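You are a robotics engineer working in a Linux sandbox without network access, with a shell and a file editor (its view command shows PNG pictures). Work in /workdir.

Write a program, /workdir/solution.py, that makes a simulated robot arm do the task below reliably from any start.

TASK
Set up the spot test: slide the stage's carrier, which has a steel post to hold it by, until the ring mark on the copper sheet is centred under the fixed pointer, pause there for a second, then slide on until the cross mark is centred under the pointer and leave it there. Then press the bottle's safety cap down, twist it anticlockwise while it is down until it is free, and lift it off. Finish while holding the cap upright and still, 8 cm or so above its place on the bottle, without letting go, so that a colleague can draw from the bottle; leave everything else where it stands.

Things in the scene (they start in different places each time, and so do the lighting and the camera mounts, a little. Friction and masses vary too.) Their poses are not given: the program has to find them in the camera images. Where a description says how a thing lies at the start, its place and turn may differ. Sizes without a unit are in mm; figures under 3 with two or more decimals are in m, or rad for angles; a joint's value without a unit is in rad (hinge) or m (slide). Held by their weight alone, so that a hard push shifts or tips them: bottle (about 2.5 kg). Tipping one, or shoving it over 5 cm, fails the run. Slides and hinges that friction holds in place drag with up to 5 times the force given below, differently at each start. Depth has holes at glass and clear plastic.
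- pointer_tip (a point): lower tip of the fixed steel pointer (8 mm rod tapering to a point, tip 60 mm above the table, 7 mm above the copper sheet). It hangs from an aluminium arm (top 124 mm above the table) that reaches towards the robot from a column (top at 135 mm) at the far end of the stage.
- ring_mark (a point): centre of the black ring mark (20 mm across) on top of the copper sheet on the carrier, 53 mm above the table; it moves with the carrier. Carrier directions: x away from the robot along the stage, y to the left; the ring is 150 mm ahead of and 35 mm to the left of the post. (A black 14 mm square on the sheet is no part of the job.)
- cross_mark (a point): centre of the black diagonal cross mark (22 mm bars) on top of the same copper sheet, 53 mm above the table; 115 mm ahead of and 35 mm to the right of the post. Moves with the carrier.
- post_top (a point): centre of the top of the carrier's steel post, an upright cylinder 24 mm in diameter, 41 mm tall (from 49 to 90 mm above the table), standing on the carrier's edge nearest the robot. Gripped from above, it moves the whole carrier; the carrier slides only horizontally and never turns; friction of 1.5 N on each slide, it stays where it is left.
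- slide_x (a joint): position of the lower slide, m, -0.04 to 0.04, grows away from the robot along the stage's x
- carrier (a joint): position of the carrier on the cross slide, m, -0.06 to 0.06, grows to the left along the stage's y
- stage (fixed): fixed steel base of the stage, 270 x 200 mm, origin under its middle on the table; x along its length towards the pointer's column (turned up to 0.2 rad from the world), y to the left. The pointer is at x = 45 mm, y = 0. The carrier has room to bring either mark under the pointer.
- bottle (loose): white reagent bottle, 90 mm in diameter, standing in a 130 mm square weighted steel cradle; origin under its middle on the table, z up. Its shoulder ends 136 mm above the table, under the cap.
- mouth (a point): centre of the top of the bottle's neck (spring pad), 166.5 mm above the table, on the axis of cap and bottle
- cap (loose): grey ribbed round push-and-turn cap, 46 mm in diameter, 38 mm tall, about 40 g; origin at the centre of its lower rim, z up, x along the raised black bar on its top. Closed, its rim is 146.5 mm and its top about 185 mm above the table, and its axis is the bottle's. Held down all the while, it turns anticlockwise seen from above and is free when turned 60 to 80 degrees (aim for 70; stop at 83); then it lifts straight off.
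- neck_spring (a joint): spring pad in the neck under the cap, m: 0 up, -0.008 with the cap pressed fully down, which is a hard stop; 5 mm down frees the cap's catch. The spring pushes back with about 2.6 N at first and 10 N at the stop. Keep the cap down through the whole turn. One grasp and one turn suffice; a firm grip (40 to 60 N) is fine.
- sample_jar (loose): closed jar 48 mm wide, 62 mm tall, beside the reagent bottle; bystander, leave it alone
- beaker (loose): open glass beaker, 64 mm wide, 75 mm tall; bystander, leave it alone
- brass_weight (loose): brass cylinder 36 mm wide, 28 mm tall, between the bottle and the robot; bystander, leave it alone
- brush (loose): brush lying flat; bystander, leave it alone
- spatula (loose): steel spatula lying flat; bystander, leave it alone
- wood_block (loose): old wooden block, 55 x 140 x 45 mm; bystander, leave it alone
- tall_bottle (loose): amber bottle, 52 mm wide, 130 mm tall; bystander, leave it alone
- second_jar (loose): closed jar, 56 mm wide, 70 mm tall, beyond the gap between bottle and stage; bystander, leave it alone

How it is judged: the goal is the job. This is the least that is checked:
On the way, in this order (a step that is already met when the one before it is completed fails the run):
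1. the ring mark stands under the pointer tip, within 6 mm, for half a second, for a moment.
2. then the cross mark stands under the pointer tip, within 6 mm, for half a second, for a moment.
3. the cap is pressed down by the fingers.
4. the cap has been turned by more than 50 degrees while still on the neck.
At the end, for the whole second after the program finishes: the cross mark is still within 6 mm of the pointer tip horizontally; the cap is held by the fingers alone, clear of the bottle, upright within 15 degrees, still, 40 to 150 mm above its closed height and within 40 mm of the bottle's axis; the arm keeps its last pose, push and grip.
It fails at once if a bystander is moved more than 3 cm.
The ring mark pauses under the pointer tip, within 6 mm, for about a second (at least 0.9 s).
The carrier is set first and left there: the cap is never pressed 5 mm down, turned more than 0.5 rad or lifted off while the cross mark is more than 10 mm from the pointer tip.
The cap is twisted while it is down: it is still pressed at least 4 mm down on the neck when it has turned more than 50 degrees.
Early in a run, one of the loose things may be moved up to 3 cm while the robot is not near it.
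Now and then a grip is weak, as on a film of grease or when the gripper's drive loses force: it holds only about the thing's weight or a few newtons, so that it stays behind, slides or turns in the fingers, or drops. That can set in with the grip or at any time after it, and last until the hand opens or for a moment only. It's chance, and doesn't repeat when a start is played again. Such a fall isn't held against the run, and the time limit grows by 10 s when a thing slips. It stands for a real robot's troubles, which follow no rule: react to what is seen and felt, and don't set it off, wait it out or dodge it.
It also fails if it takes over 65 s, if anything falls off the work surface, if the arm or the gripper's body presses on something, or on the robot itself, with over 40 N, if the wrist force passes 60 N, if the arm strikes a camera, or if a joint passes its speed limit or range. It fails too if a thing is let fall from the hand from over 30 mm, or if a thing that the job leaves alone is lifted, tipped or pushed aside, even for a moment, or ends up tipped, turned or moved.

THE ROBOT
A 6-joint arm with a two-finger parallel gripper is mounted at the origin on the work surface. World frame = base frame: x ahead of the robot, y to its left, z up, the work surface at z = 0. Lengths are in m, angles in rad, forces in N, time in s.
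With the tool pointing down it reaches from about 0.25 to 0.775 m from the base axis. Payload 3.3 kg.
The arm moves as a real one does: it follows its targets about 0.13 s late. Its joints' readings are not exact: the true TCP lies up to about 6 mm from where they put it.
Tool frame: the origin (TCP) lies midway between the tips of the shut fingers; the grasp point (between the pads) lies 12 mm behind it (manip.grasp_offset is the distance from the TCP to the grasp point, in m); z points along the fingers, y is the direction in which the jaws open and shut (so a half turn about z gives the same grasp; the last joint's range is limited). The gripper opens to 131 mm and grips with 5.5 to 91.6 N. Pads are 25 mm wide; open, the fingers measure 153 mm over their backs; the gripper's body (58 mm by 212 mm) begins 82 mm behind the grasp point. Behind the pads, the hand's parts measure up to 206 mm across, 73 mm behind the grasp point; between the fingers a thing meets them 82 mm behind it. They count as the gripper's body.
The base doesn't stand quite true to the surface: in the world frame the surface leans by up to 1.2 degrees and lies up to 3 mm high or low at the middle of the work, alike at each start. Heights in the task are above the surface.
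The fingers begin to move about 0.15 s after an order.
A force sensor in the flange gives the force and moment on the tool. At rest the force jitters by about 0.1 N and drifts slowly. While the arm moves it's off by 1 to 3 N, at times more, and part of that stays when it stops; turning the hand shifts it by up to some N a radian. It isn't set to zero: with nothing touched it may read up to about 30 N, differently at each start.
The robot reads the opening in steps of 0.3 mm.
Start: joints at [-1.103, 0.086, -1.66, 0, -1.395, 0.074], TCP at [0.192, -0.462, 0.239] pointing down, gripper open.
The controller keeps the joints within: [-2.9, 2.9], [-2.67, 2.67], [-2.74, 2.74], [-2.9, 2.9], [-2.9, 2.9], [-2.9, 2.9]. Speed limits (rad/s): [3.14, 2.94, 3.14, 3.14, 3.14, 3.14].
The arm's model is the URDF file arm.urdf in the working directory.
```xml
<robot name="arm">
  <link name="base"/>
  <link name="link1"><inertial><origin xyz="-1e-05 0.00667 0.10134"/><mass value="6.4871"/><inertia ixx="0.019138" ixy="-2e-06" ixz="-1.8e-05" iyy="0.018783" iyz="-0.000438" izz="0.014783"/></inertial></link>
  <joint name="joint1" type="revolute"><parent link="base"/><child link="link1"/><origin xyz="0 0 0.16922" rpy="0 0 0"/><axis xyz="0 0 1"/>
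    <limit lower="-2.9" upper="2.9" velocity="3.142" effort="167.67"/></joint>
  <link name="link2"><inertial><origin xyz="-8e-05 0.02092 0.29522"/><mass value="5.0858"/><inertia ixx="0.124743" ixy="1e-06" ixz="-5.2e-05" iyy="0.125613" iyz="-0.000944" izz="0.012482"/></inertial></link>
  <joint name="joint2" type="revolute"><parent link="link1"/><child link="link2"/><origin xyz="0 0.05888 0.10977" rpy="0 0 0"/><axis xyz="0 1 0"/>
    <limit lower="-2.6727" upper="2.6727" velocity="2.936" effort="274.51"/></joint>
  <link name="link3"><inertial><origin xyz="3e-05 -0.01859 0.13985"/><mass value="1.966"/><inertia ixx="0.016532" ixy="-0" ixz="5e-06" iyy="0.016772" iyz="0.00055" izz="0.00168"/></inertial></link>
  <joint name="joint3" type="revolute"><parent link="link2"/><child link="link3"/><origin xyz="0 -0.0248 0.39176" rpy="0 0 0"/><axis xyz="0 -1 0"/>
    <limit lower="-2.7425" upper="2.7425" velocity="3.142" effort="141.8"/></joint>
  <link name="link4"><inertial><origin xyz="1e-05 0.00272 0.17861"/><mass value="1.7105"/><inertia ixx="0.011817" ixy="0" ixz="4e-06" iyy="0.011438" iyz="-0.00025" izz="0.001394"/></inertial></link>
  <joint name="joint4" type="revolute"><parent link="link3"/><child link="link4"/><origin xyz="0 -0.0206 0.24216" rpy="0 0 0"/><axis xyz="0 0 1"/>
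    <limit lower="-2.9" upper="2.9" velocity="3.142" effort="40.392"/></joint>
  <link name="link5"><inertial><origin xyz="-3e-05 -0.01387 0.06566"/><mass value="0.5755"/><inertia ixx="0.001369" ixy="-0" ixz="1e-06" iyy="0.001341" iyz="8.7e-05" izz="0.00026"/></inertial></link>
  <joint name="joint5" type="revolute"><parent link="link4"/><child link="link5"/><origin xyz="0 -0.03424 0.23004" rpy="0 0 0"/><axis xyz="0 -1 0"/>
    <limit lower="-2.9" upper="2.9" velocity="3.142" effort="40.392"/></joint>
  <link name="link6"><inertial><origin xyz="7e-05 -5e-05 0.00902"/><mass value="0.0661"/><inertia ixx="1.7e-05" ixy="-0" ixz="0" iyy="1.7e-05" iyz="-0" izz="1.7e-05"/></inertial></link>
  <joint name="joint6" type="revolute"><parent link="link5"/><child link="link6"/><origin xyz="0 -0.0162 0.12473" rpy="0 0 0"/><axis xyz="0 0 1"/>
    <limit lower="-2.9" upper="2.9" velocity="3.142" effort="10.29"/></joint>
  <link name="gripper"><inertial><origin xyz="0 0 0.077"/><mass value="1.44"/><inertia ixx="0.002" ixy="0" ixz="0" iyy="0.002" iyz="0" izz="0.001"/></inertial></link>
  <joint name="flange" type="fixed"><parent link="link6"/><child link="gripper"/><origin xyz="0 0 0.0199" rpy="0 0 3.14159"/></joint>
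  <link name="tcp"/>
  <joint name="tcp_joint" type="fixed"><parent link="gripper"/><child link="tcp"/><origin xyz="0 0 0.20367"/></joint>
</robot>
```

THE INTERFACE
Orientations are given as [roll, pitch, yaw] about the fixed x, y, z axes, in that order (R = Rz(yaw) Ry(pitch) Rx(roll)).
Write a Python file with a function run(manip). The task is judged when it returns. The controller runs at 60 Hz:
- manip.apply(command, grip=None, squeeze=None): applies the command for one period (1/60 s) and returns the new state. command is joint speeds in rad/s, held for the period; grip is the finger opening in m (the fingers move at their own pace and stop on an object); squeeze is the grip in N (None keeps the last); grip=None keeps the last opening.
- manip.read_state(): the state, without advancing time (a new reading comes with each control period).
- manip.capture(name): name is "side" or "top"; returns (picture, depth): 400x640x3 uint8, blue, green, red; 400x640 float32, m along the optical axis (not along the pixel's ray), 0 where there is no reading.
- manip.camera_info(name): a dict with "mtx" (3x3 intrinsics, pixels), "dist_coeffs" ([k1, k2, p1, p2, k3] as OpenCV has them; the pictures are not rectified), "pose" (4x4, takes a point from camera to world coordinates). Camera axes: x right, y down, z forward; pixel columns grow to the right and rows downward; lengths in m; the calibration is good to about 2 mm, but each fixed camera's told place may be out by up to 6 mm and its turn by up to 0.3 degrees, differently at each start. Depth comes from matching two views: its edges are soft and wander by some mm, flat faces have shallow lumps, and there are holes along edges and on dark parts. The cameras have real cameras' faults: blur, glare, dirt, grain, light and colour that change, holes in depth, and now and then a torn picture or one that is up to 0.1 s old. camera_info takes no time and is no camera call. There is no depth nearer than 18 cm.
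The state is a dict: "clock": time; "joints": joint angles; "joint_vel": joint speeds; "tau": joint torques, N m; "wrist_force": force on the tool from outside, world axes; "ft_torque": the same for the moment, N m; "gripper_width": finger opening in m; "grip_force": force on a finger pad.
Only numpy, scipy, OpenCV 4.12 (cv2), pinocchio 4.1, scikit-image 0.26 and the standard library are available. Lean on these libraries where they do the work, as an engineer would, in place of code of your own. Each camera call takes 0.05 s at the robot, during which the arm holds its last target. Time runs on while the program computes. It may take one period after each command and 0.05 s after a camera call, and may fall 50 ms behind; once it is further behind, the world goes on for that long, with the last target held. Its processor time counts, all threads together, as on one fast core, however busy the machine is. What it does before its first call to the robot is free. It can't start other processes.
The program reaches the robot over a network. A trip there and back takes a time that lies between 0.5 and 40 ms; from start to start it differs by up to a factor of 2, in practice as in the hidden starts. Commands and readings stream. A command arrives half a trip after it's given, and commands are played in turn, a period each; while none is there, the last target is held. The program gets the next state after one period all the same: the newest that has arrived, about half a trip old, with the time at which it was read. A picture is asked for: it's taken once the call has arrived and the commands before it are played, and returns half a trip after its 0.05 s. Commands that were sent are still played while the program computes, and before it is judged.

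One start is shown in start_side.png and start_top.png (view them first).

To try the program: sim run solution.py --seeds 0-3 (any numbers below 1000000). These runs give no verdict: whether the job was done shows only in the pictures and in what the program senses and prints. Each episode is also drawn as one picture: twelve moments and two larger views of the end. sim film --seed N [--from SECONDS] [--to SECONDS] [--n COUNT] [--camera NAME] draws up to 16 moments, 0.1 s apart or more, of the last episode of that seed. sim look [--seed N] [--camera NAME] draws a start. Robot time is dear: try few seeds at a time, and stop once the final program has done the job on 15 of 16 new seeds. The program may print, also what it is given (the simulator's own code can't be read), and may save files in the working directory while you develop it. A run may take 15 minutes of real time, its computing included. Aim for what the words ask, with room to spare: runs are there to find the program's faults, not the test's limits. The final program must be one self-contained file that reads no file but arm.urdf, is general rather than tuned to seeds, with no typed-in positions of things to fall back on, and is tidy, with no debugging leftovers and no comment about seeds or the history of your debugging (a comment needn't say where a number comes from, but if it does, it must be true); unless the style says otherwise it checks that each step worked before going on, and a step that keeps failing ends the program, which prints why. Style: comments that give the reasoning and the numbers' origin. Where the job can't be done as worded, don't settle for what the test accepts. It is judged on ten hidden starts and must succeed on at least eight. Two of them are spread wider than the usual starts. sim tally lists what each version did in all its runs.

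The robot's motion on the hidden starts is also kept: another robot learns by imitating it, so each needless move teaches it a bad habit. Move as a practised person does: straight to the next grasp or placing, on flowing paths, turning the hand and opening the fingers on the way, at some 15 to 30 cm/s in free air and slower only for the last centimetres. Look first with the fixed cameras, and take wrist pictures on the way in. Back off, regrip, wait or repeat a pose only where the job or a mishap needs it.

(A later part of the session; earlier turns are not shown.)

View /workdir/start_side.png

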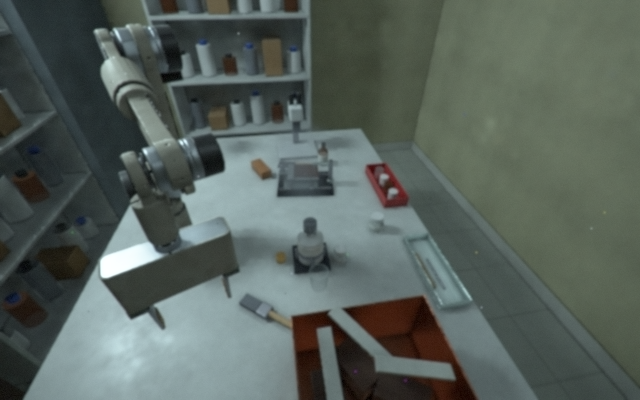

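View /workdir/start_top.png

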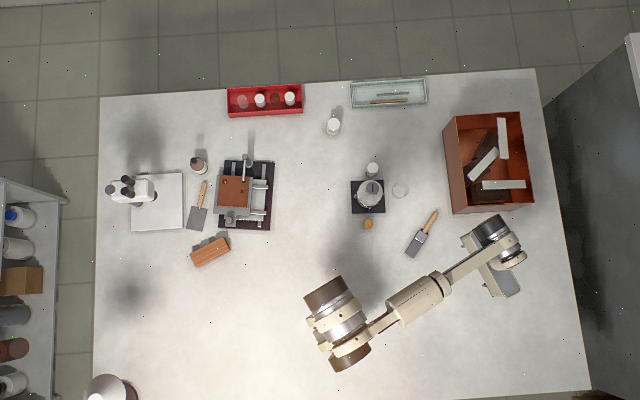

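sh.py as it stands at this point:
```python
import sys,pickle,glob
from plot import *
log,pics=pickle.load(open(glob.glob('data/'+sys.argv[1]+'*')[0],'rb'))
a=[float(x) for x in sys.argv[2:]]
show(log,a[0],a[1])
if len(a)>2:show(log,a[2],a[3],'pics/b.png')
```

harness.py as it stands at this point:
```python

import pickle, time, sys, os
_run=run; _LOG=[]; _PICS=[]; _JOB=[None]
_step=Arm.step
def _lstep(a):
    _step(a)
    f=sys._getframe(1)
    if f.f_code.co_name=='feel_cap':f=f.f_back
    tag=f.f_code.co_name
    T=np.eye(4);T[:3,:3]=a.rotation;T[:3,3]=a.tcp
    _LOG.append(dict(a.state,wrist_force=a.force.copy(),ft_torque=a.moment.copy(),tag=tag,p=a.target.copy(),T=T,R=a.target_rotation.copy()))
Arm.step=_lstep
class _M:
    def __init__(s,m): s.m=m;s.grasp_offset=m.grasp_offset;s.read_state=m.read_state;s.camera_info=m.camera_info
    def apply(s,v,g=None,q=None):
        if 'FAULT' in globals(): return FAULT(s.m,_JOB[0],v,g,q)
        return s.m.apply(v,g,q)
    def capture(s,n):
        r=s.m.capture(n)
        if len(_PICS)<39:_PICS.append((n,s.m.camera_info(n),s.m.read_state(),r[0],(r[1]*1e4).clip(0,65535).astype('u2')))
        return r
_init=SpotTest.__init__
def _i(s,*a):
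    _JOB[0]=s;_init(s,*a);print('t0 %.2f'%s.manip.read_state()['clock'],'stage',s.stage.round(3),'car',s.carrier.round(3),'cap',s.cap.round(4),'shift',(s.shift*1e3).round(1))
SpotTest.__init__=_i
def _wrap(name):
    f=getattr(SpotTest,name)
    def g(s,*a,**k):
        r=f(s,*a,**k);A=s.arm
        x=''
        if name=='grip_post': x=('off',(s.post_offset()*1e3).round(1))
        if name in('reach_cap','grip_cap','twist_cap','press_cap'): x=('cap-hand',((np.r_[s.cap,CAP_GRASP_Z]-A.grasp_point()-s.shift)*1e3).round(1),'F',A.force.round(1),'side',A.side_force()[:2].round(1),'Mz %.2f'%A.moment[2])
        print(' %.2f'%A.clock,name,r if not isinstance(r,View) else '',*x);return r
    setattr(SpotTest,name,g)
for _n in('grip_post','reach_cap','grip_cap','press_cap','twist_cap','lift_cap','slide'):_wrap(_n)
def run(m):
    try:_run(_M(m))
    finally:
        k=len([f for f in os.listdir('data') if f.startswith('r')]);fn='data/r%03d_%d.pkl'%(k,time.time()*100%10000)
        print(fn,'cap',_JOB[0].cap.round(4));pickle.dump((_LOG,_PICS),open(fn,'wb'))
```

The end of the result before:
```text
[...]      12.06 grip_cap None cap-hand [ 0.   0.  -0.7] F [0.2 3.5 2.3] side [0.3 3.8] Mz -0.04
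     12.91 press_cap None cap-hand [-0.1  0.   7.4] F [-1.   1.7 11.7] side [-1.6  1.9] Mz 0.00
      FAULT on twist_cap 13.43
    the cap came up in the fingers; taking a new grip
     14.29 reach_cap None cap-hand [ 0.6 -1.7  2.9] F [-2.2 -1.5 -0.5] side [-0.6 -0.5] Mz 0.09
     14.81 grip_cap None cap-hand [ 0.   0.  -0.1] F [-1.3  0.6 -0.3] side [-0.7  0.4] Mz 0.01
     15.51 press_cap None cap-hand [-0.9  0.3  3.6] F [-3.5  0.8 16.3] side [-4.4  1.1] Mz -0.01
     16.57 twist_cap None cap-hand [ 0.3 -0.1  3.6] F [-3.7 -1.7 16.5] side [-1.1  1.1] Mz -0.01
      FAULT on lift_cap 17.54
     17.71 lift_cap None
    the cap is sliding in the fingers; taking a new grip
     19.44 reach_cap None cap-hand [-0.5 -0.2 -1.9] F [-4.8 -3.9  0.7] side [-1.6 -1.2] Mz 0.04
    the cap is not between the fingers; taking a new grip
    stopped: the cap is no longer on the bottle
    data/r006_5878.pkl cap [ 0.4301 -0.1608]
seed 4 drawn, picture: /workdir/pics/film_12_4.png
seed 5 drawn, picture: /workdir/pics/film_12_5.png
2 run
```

```bash
cd /workdir; sim film --seed 5 --from 17.3 --to 19.5 --n 12 --camera side; python3 sh.py r006 4.5 9 15.5 21
```

View /workdir/pics/film_12_5.png

View /workdir/pics/a.png

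View /workdir/pics/b.png

```text
picture: /workdir/pics/part_1_5.png
```

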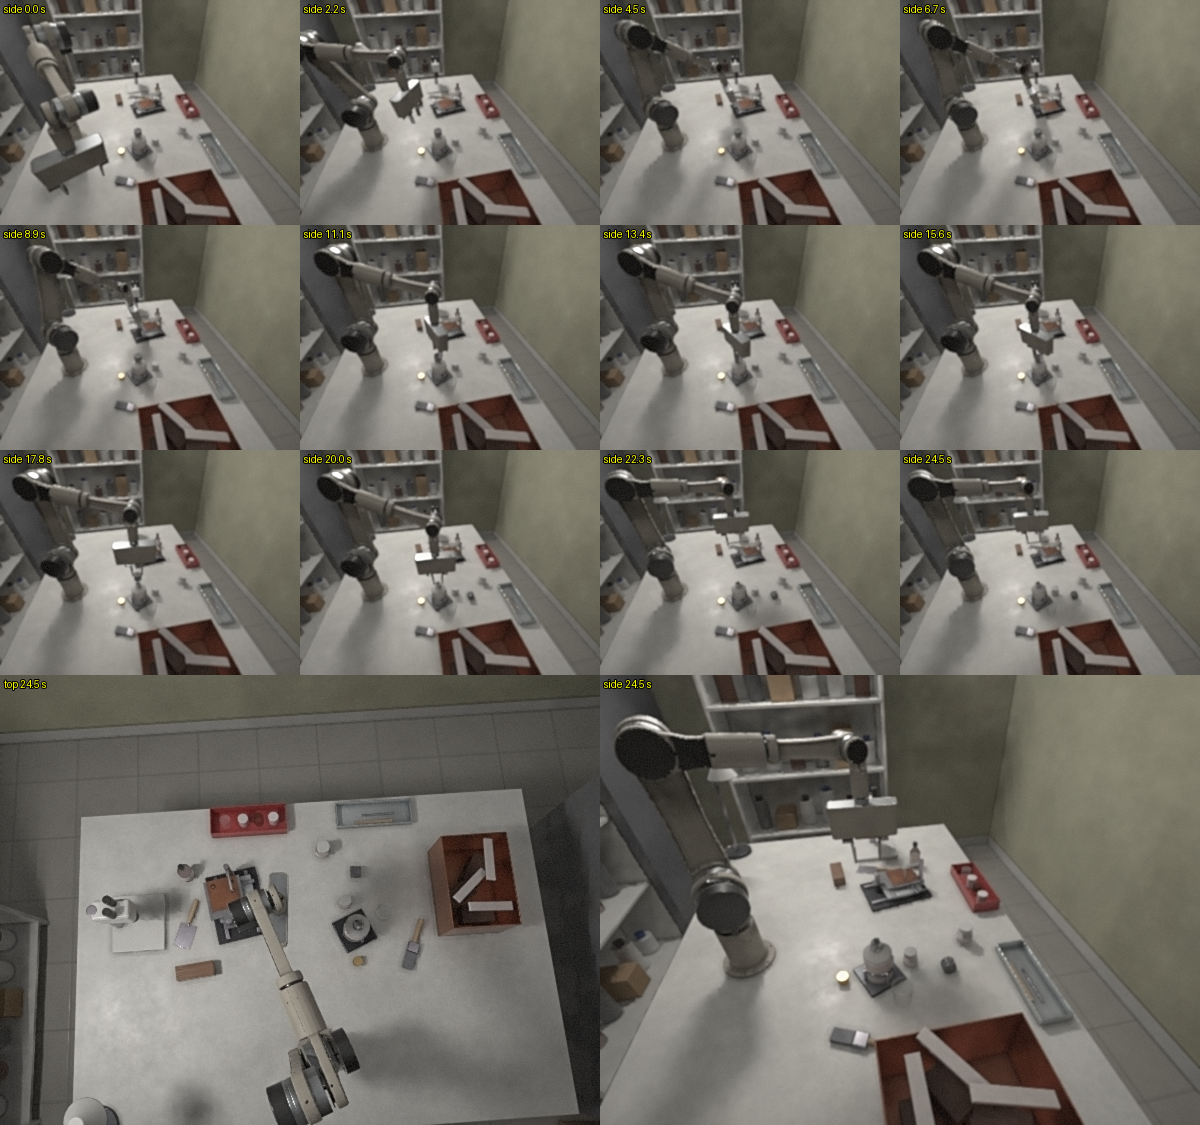

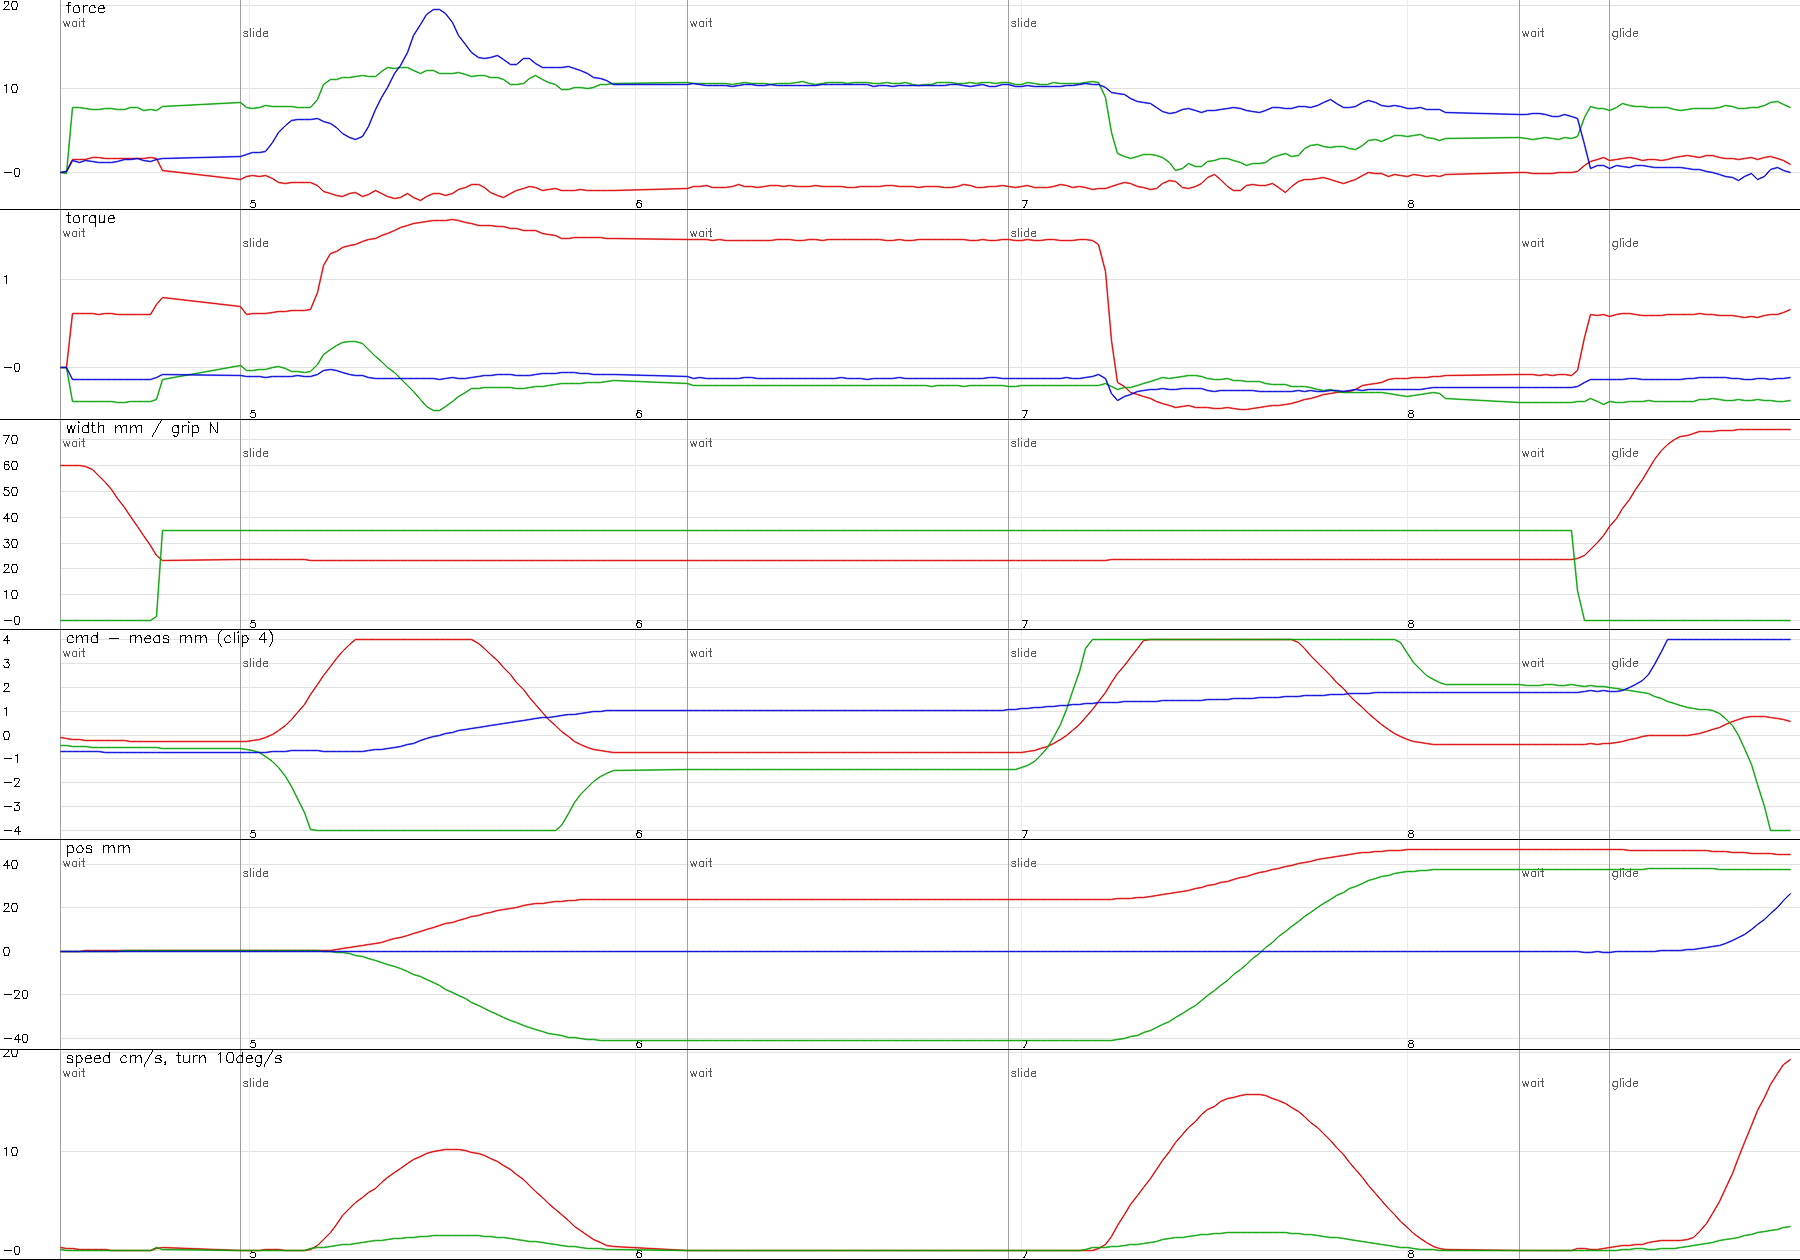

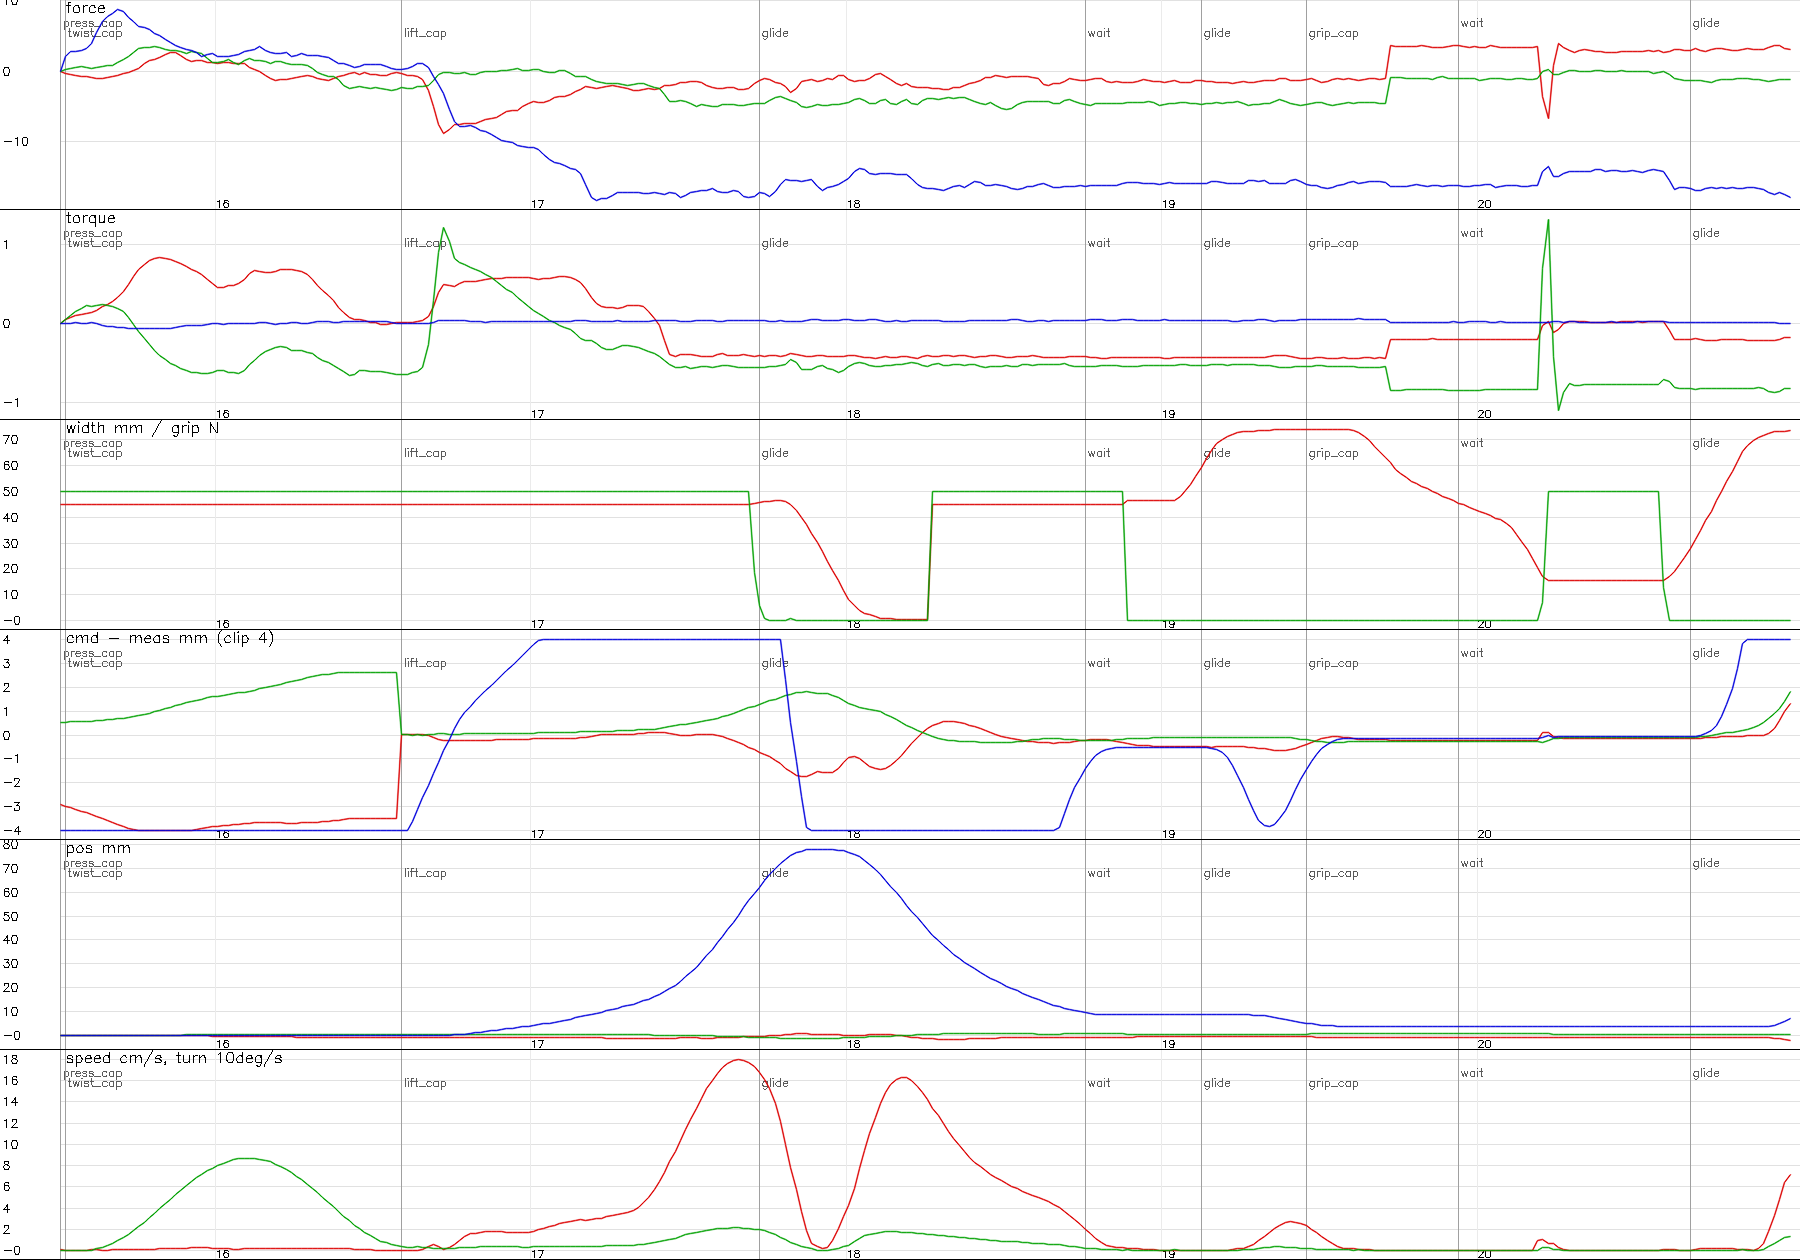

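```bash
cd /workdir; python3 - <<'E'
h=open('harness.py').read()
h=h.replace("        r=f(s,*a,**k);A=s.arm\n        x=''\n","""        p0=s.arm.tcp.copy();r=f(s,*a,**k);A=s.arm
        x=''
        if name=='slide': x=('way',(a[0]@rot2(s.stage[2])*1e3).round(1),'joint over',(((A.tcp-p0)[:2]-a[0])@rot2(s.stage[2])*1e3).round(1),'F',A.force.round(1))
        if name=='look_at_stage': x=('ring',(-s.miss(RING)@rot2(s.stage[2])*1e3).round(1),'cross',(-s.miss(CROSS)@rot2(s.stage[2])*1e3).round(1),'off',(s.post_offset()*1e3).round(1),'cap',s.cap.round(4))
        if name=='grip_cap':
            c=[l for l in _LOG[-60:] if l['tag']=='grip_cap' and l['grip_force']>.3];x=('contact w %.1f'%(c[0]['gripper_width']*1e3) if c else '','side',A.side_force().round(1),'Fz %.1f'%A.force[2])
        if name=='twist_cap':
            c=[l for l in _LOG if l['tag']=='twist_cap'];F=np.array([l['wrist_force'] for l in c]);M=np.array([l['ft_torque'] for l in c]);x=('turned',s.turned and round(np.degrees(s.turned)),'Fz',F[:,2].min().round(1),F[:,2].max().round(1),'side max',(np.linalg.norm(M[:,:2],axis=1).max()/.192).round(1),'Mz',M[:,2].min().round(2),'xy',((A.tcp-p0)*1e3).round(1))
""").replace("if name in('reach_cap','grip_cap','twist_cap','press_cap')","if name in('press_cap',)").replace("'slide')","'slide','look_at_stage')").replace("'grip_post','reach_cap',","")
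open('harness.py','w').write(h)
E
cat solution.py harness.py > dev.py; sim run dev.py --seeds 6-13 | grep -v drawn
```

```text
seed 6: ran (17.32 s, 0.29 s of it while the program computed)
  peaks (forces smoothed over 0.04 s; joint_speed as a share of its limit): {'wrist_N': 31.8, 'joint_speed': 0.49}
  printed:
    t0 0.39 stage [0.524 0.117 0.164] car [0.465 0.135 0.161] cap [ 0.6474 -0.2548] shift [-6.9 -6.9  9.6]
     4.39 look_at_stage None ring [48.4 64.3] cross [13.4 -5.7] off [-1.1  1. ] cap [ 0.6469 -0.2551]
     5.71 slide True way [-48.4 -64.3] joint over [-1.7 -1.6] F [3.2 3.9 1.6]
     5.71 look_at_stage None ring [-1.6 -1.8] cross [-36.6 -71.8] off [-1.  -0.2] cap [ 0.6474 -0.2554]
    ring mark 2.4 mm from the pointer
     7.86 slide True way [36.6 71.8] joint over [1.  1.7] F [-3.  -3.4  5.4]
     7.86 look_at_stage None ring [34.6 71.9] cross [-0.4  1.9] off [-0.5  0.2] cap [ 0.6473 -0.2553]
    cross mark 1.9 mm from the pointer
     11.74 grip_cap None  side [-0.1 -0.3  0. ] Fz 1.5
     12.71 press_cap None cap-hand [-0.  -0.   7.1] F [-1.4  0.4 11.5] side [-2.   0.8] Mz -0.00
     14.26 twist_cap None turned 70 Fz 13.3 29.9 side max 15.6 Mz -0.22 xy [-3.9  4.4 -0.1]
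     15.78 lift_cap None
    cap held 79 mm above its place
    data/r007_1145.pkl cap [ 0.6473 -0.2553]
seed 7: ran (19.35 s, 0.29 s of it while the program computed)
  peaks (forces smoothed over 0.04 s; joint_speed as a share of its limit): {'wrist_N': 27.54, 'joint_speed': 0.5}
  printed:
    t0 0.40 stage [ 0.64   0.124 -0.363] car [ 0.559  0.203 -0.36 ] cap [ 0.504  -0.1009] shift [-0.2 -3.3 -0.1]
     4.72 look_at_stage None ring [ 1.4 84.4] cross [-33.6  14.4] off [0.1 3.5] cap [ 0.504  -0.1008]
     6.06 slide True way [ -1.4 -84.4] joint over [ 0.3 -2.4] F [5.2 1.2 3.7]
     6.06 look_at_stage None ring [ 0.6 -2.5] cross [-34.4 -72.5] off [ 0.3 -0.2] cap [ 0.5041 -0.1008]
    ring mark 2.6 mm from the pointer
     7.35 slide True way [-0.6  2.5] joint over [-0.7 -0.8] F [ 1.8 -4.3  4.9]
     7.35 look_at_stage None ring [-0.7 -0.8] cross [-35.7 -70.8] off [ 0.3 -0.2] cap [ 0.504  -0.1009]
    ring mark 1.1 mm from the pointer
     9.50 slide True way [35.7 70.8] joint over [0.8 1.9] F [-5.5 -1.8  5.6]
     9.50 look_at_stage None ring [35.7 72.5] cross [0.7 2.5] off [ 0.2 -0.2] cap [ 0.5041 -0.1009]
    cross mark 2.6 mm from the pointer
     10.71 slide True way [-0.7 -2.5] joint over [-0.7  0.9] F [ 3.1  2.6 -0.6]
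     10.71 look_at_stage None ring [34.4 70.4] cross [-0.6  0.4] off [ 0.2 -0.6] cap [ 0.5041 -0.1009]
    cross mark 0.7 mm from the pointer
     14.10 grip_cap None contact w 51.0 side [-1.2  3.8  0. ] Fz 3.6
     14.73 press_cap None cap-hand [ 0.1 -0.2  5.9] F [-1.6  4.5 11.7] side [-1.8  5.3] Mz -0.00
     16.28 twist_cap None turned 70 Fz 11.9 27.6 side max 5.8 Mz -0.07 xy [ 0.   3.  -0.6]
     17.78 lift_cap None
    cap held 77 mm above its place
    data/r010_1579.pkl cap [ 0.5041 -0.1009]
seed 8: ran (17.2 s, 0.23 s of it while the program computed)
  peaks (forces smoothed over 0.04 s; joint_speed as a share of its limit): {'wrist_N': 21.24, 'joint_speed': 0.5}
  printed:
    t0 0.40 stage [0.629 0.137 0.04 ] car [0.565 0.143 0.044] cap [ 0.4982 -0.2473] shift [1.1 0.9 6.7]
     4.55 look_at_stage None ring [41.5 39.9] cross [  6.5 -30.1] off [-0.4 -4.6] cap [ 0.498  -0.2472]
     5.77 slide True way [-41.5 -39.9] joint over [-1.2 -1.2] F [4.8 6.4 5.4]
     5.77 look_at_stage None ring [-1.3 -1.1] cross [-36.3 -71.1] off [-0.5  0.1] cap [ 0.4981 -0.2469]
    ring mark 1.7 mm from the pointer
     7.92 slide True way [36.3 71.1] joint over [0.1 1.6] F [-4.1 -7.4  7.6]
     7.92 look_at_stage None ring [35.1 71.4] cross [0.1 1.4] off [-0.5 -0.1] cap [ 0.4981 -0.2472]
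    cross mark 1.4 mm from the pointer
     11.74 grip_cap None  side [ 0.  -0.1  0. ] Fz -0.2
     12.64 press_cap None cap-hand [-0.   0.   7.4] F [-1.7  1.5 12.2] side [-2.   1.9] Mz 0.00
     14.19 twist_cap None turned 70 Fz 14.5 21.8 side max 4.1 Mz -0.05 xy [ 0.5 -0.5 -0. ]
     15.71 lift_cap None
    cap held 79 mm above its place
    data/r008_1187.pkl cap [ 0.4981 -0.2472]
seed 9: ran (17.81 s, 0.23 s of it while the program computed)
  peaks (forces smoothed over 0.04 s; joint_speed as a share of its limit): {'wrist_N': 31.05, 'joint_speed': 0.5}
  printed:
    t0 0.40 stage [ 0.57   0.23  -0.117] car [ 0.501  0.287 -0.116] cap [ 0.6322 -0.2324] shift [5.  2.9 6.1]
     4.87 look_at_stage None ring [30.  83.8] cross [-5.  13.8] off [-0.5 -0.6] cap [ 0.6321 -0.2321]
     6.22 slide True way [-30.  -83.8] joint over [-0.6 -2.2] F [3.7 1.4 5.7]
     6.22 look_at_stage None ring [-0.5 -1.8] cross [-35.5 -71.8] off [-0.3  0.4] cap [ 0.6319 -0.2324]
    ring mark 1.9 mm from the pointer
     8.38 slide True way [35.5 71.8] joint over [0.6 1.5] F [-3.9 -1.5  6.4]
     8.38 look_at_stage None ring [35.7 71. ] cross [0.7 1. ] off [-0.2 -0.1] cap [ 0.6322 -0.2323]
    cross mark 1.2 mm from the pointer
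     12.50 grip_cap None contact w 50.0 side [0.5 5.1 0. ] Fz 4.2
     13.25 press_cap None cap-hand [ 0.1 -0.1  5.5] F [ 0.4  3.2 11.5] side [0.6 4.7] Mz 0.02
     14.80 twist_cap None turned 70 Fz 11.5 30.6 side max 10.3 Mz -0.2 xy [-0.6  4.1 -0.9]
     16.32 lift_cap None
    cap held 78 mm above its place
    data/r009_1231.pkl cap [ 0.6322 -0.2323]
seed 10: ran (16.89 s, 0.28 s of it while the program computed)
  peaks (forces smoothed over 0.04 s; joint_speed as a share of its limit): {'wrist_N': 27.47, 'joint_speed': 0.5}
  printed:
    t0 0.39 stage [0.518 0.277 0.123] car [0.404 0.26  0.123] cap [ 0.5735 -0.1001] shift [-0.4  0.3 -1.5]
     4.67 look_at_stage None ring [-11.3  34.4] cross [-46.3 -35.6] off [-0.7  1.5] cap [ 0.5735 -0.1001]
     5.78 slide True way [ 11.3 -34.4] joint over [ 0.2 -1.2] F [-2.8  6.3  8.6]
     5.78 look_at_stage None ring [-0.2 -1.2] cross [-35.2 -71.2] off [-1. -0.] cap [ 0.5734 -0.1   ]
    ring mark 1.2 mm from the pointer
     7.94 slide True way [35.2 71.2] joint over [0.4 1.5] F [-1.1 -6.8  6. ]
     7.94 look_at_stage None ring [35.9 71.1] cross [0.9 1.1] off [-0.6 -0.4] cap [ 0.5735 -0.0999]
    cross mark 1.4 mm from the pointer
     11.72 grip_cap None contact w 49.1 side [-0.   2.8 -0. ] Fz 4.0
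     12.31 press_cap None cap-hand [-0.  -0.1  5.6] F [-1.4  2.5 11. ] side [-1.7  3.8] Mz 0.01
     13.86 twist_cap None turned 70 Fz 11.3 27.8 side max 8.8 Mz -0.05 xy [-0.2  2.1 -0.6]
     15.36 lift_cap None
    cap held 78 mm above its place
    data/r011_3605.pkl cap [ 0.5735 -0.0999]
seed 11: ran (18.06 s, 0.23 s of it while the program computed)
  peaks (forces smoothed over 0.04 s; joint_speed as a share of its limit): {'wrist_N': 28.23, 'joint_speed': 0.5}
  printed:
    t0 0.41 stage [ 0.529  0.097 -0.594] car [ 0.462  0.201 -0.59 ] cap [ 0.421  -0.1384] shift [-5.7  1.2  3.1]
     4.58 look_at_stage None ring [-9.4 83.7] cross [-44.4  13.7] off [ 0.3 -0.8] cap [ 0.4205 -0.1379]
     5.92 slide True way [  9.4 -83.7] joint over [ 0.3 -2.5] F [1.6 5.2 4.2]
     5.92 look_at_stage None ring [ 0.5 -2.5] cross [-34.5 -72.5] off [0.4 0. ] cap [ 0.4211 -0.1381]
    ring mark 2.5 mm from the pointer
     7.27 slide True way [-0.5  2.5] joint over [ 0. -1.] F [-1.4 -5.5  7. ]
     7.27 look_at_stage None ring [ 0.1 -1.1] cross [-34.9 -71.1] off [ 0.5 -0.1] cap [ 0.421  -0.1382]
    ring mark 1.1 mm from the pointer
     9.43 slide True way [34.9 71.1] joint over [0.1 2.3] F [-4.8 -2.3  6.1]
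     9.43 look_at_stage None ring [35.2 72.5] cross [0.2 2.5] off [ 0.8 -0.2] cap [ 0.4199 -0.1385]
    cross mark 2.5 mm from the pointer
     12.91 grip_cap None contact w 50.0 side [-1.8  4.6  0. ] Fz 4.5
     13.53 press_cap None cap-hand [ 0.1 -0.2  6.1] F [-1.5  4.2 12.7] side [-1.5  5.2] Mz 0.00
     15.07 twist_cap None turned 70 Fz 12.8 27.8 side max 7.1 Mz -0.11 xy [-0.1  2.3 -0.3]
     16.56 lift_cap None
    cap held 80 mm above its place
    data/r013_3826.pkl cap [ 0.4199 -0.1385]
seed 12: ran (17.59 s, 0.23 s of it while the program computed)
  peaks (forces smoothed over 0.04 s; joint_speed as a share of its limit): {'wrist_N': 24.5, 'joint_speed': 0.5}
  printed:
    t0 0.39 stage [0.527 0.347 0.422] car [0.437 0.303 0.423] cap [ 0.5952 -0.1558] shift [0.5 7.8 0.5]
     4.83 look_at_stage None ring [ 4.7 28.2] cross [-30.3 -41.8] off [-0.5 -4.3] cap [ 0.5951 -0.1557]
     5.88 slide True way [ -4.7 -28.2] joint over [ 0.1 -0.9] F [0.7 5.7 7.6]
     5.88 look_at_stage None ring [ 0. -1.] cross [-35. -71.] off [-0.6 -0.1] cap [ 0.5952 -0.156 ]
    ring mark 1.0 mm from the pointer
     8.03 slide True way [35. 71.] joint over [0.2 1.8] F [ 0.3 -6.4  6.3]
     8.03 look_at_stage None ring [35.4 71.5] cross [0.4 1.5] off [-0.5 -0.3] cap [ 0.5953 -0.1559]
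    cross mark 1.6 mm from the pointer
     12.16 grip_cap None contact w 46.4 side [ 0.4  4.5 -0. ] Fz 2.6
     13.04 press_cap None cap-hand [-0.  -0.   7.1] F [-1.1  2.2 10.5] side [-1.3  2. ] Mz 0.02
     14.59 twist_cap None turned 70 Fz 12.1 25.7 side max 8.8 Mz -0.29 xy [ 0.5  1.3 -0. ]
     16.09 lift_cap None
    cap held 79 mm above its place
    data/r012_3631.pkl cap [ 0.5953 -0.1559]
seed 13: ran (18.74 s, 0.24 s of it while the program computed)
  peaks (forces smoothed over 0.04 s; joint_speed as a share of its limit): {'wrist_N': 32.06, 'joint_speed': 0.5}
  printed:
    t0 0.41 stage [ 0.555  0.243 -0.075] car [ 0.44   0.303 -0.07 ] cap [ 0.5229 -0.2587] shift [-2.  -0.4 10.8]
     4.88 look_at_stage None ring [-14.7  90.4] cross [-49.7  20.4] off [-0.3  4.2] cap [ 0.5229 -0.2591]
     6.25 slide True way [ 14.7 -90.4] joint over [-0.2 -2.6] F [-4.3  3.9  7.5]
     6.25 look_at_stage None ring [ 0.  -2.8] cross [-35.  -72.8] off [-0.1 -0.2] cap [ 0.5225 -0.259 ]
    ring mark 2.8 mm from the pointer
     7.21 slide True way [-0.   2.8] joint over [ 0.  -0.6] F [ 1.1 -3.7 -3.1]
     7.21 look_at_stage None ring [-0.1 -0. ] cross [-35.1 -70. ] off [-0.1  0.4] cap [ 0.5227 -0.2591]
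    ring mark 0.1 mm from the pointer
     9.37 slide True way [35.1 70. ] joint over [0.7 2. ] F [-4.7 -3.4 -2.9]
     9.37 look_at_stage None ring [35.6 72.2] cross [0.6 2.2] off [-0.3 -0.5] cap [ 0.5229 -0.2591]
    cross mark 2.3 mm from the pointer
     13.57 grip_cap None contact w 51.0 side [0.3 0.3 0. ] Fz 3.4
     14.21 press_cap None cap-hand [ 0.  -0.1  5.6] F [-0.6  2.7 10.9] side [-1.1  2.6] Mz -0.02
     15.76 twist_cap None turned 70 Fz 10.9 32.2 side max 9.9 Mz -0.13 xy [-3.6  4.4 -0.6]
     17.24 lift_cap None
    cap held 80 mm above its place
    data/r014_4221.pkl cap [ 0.5229 -0.2591]
8 run
```

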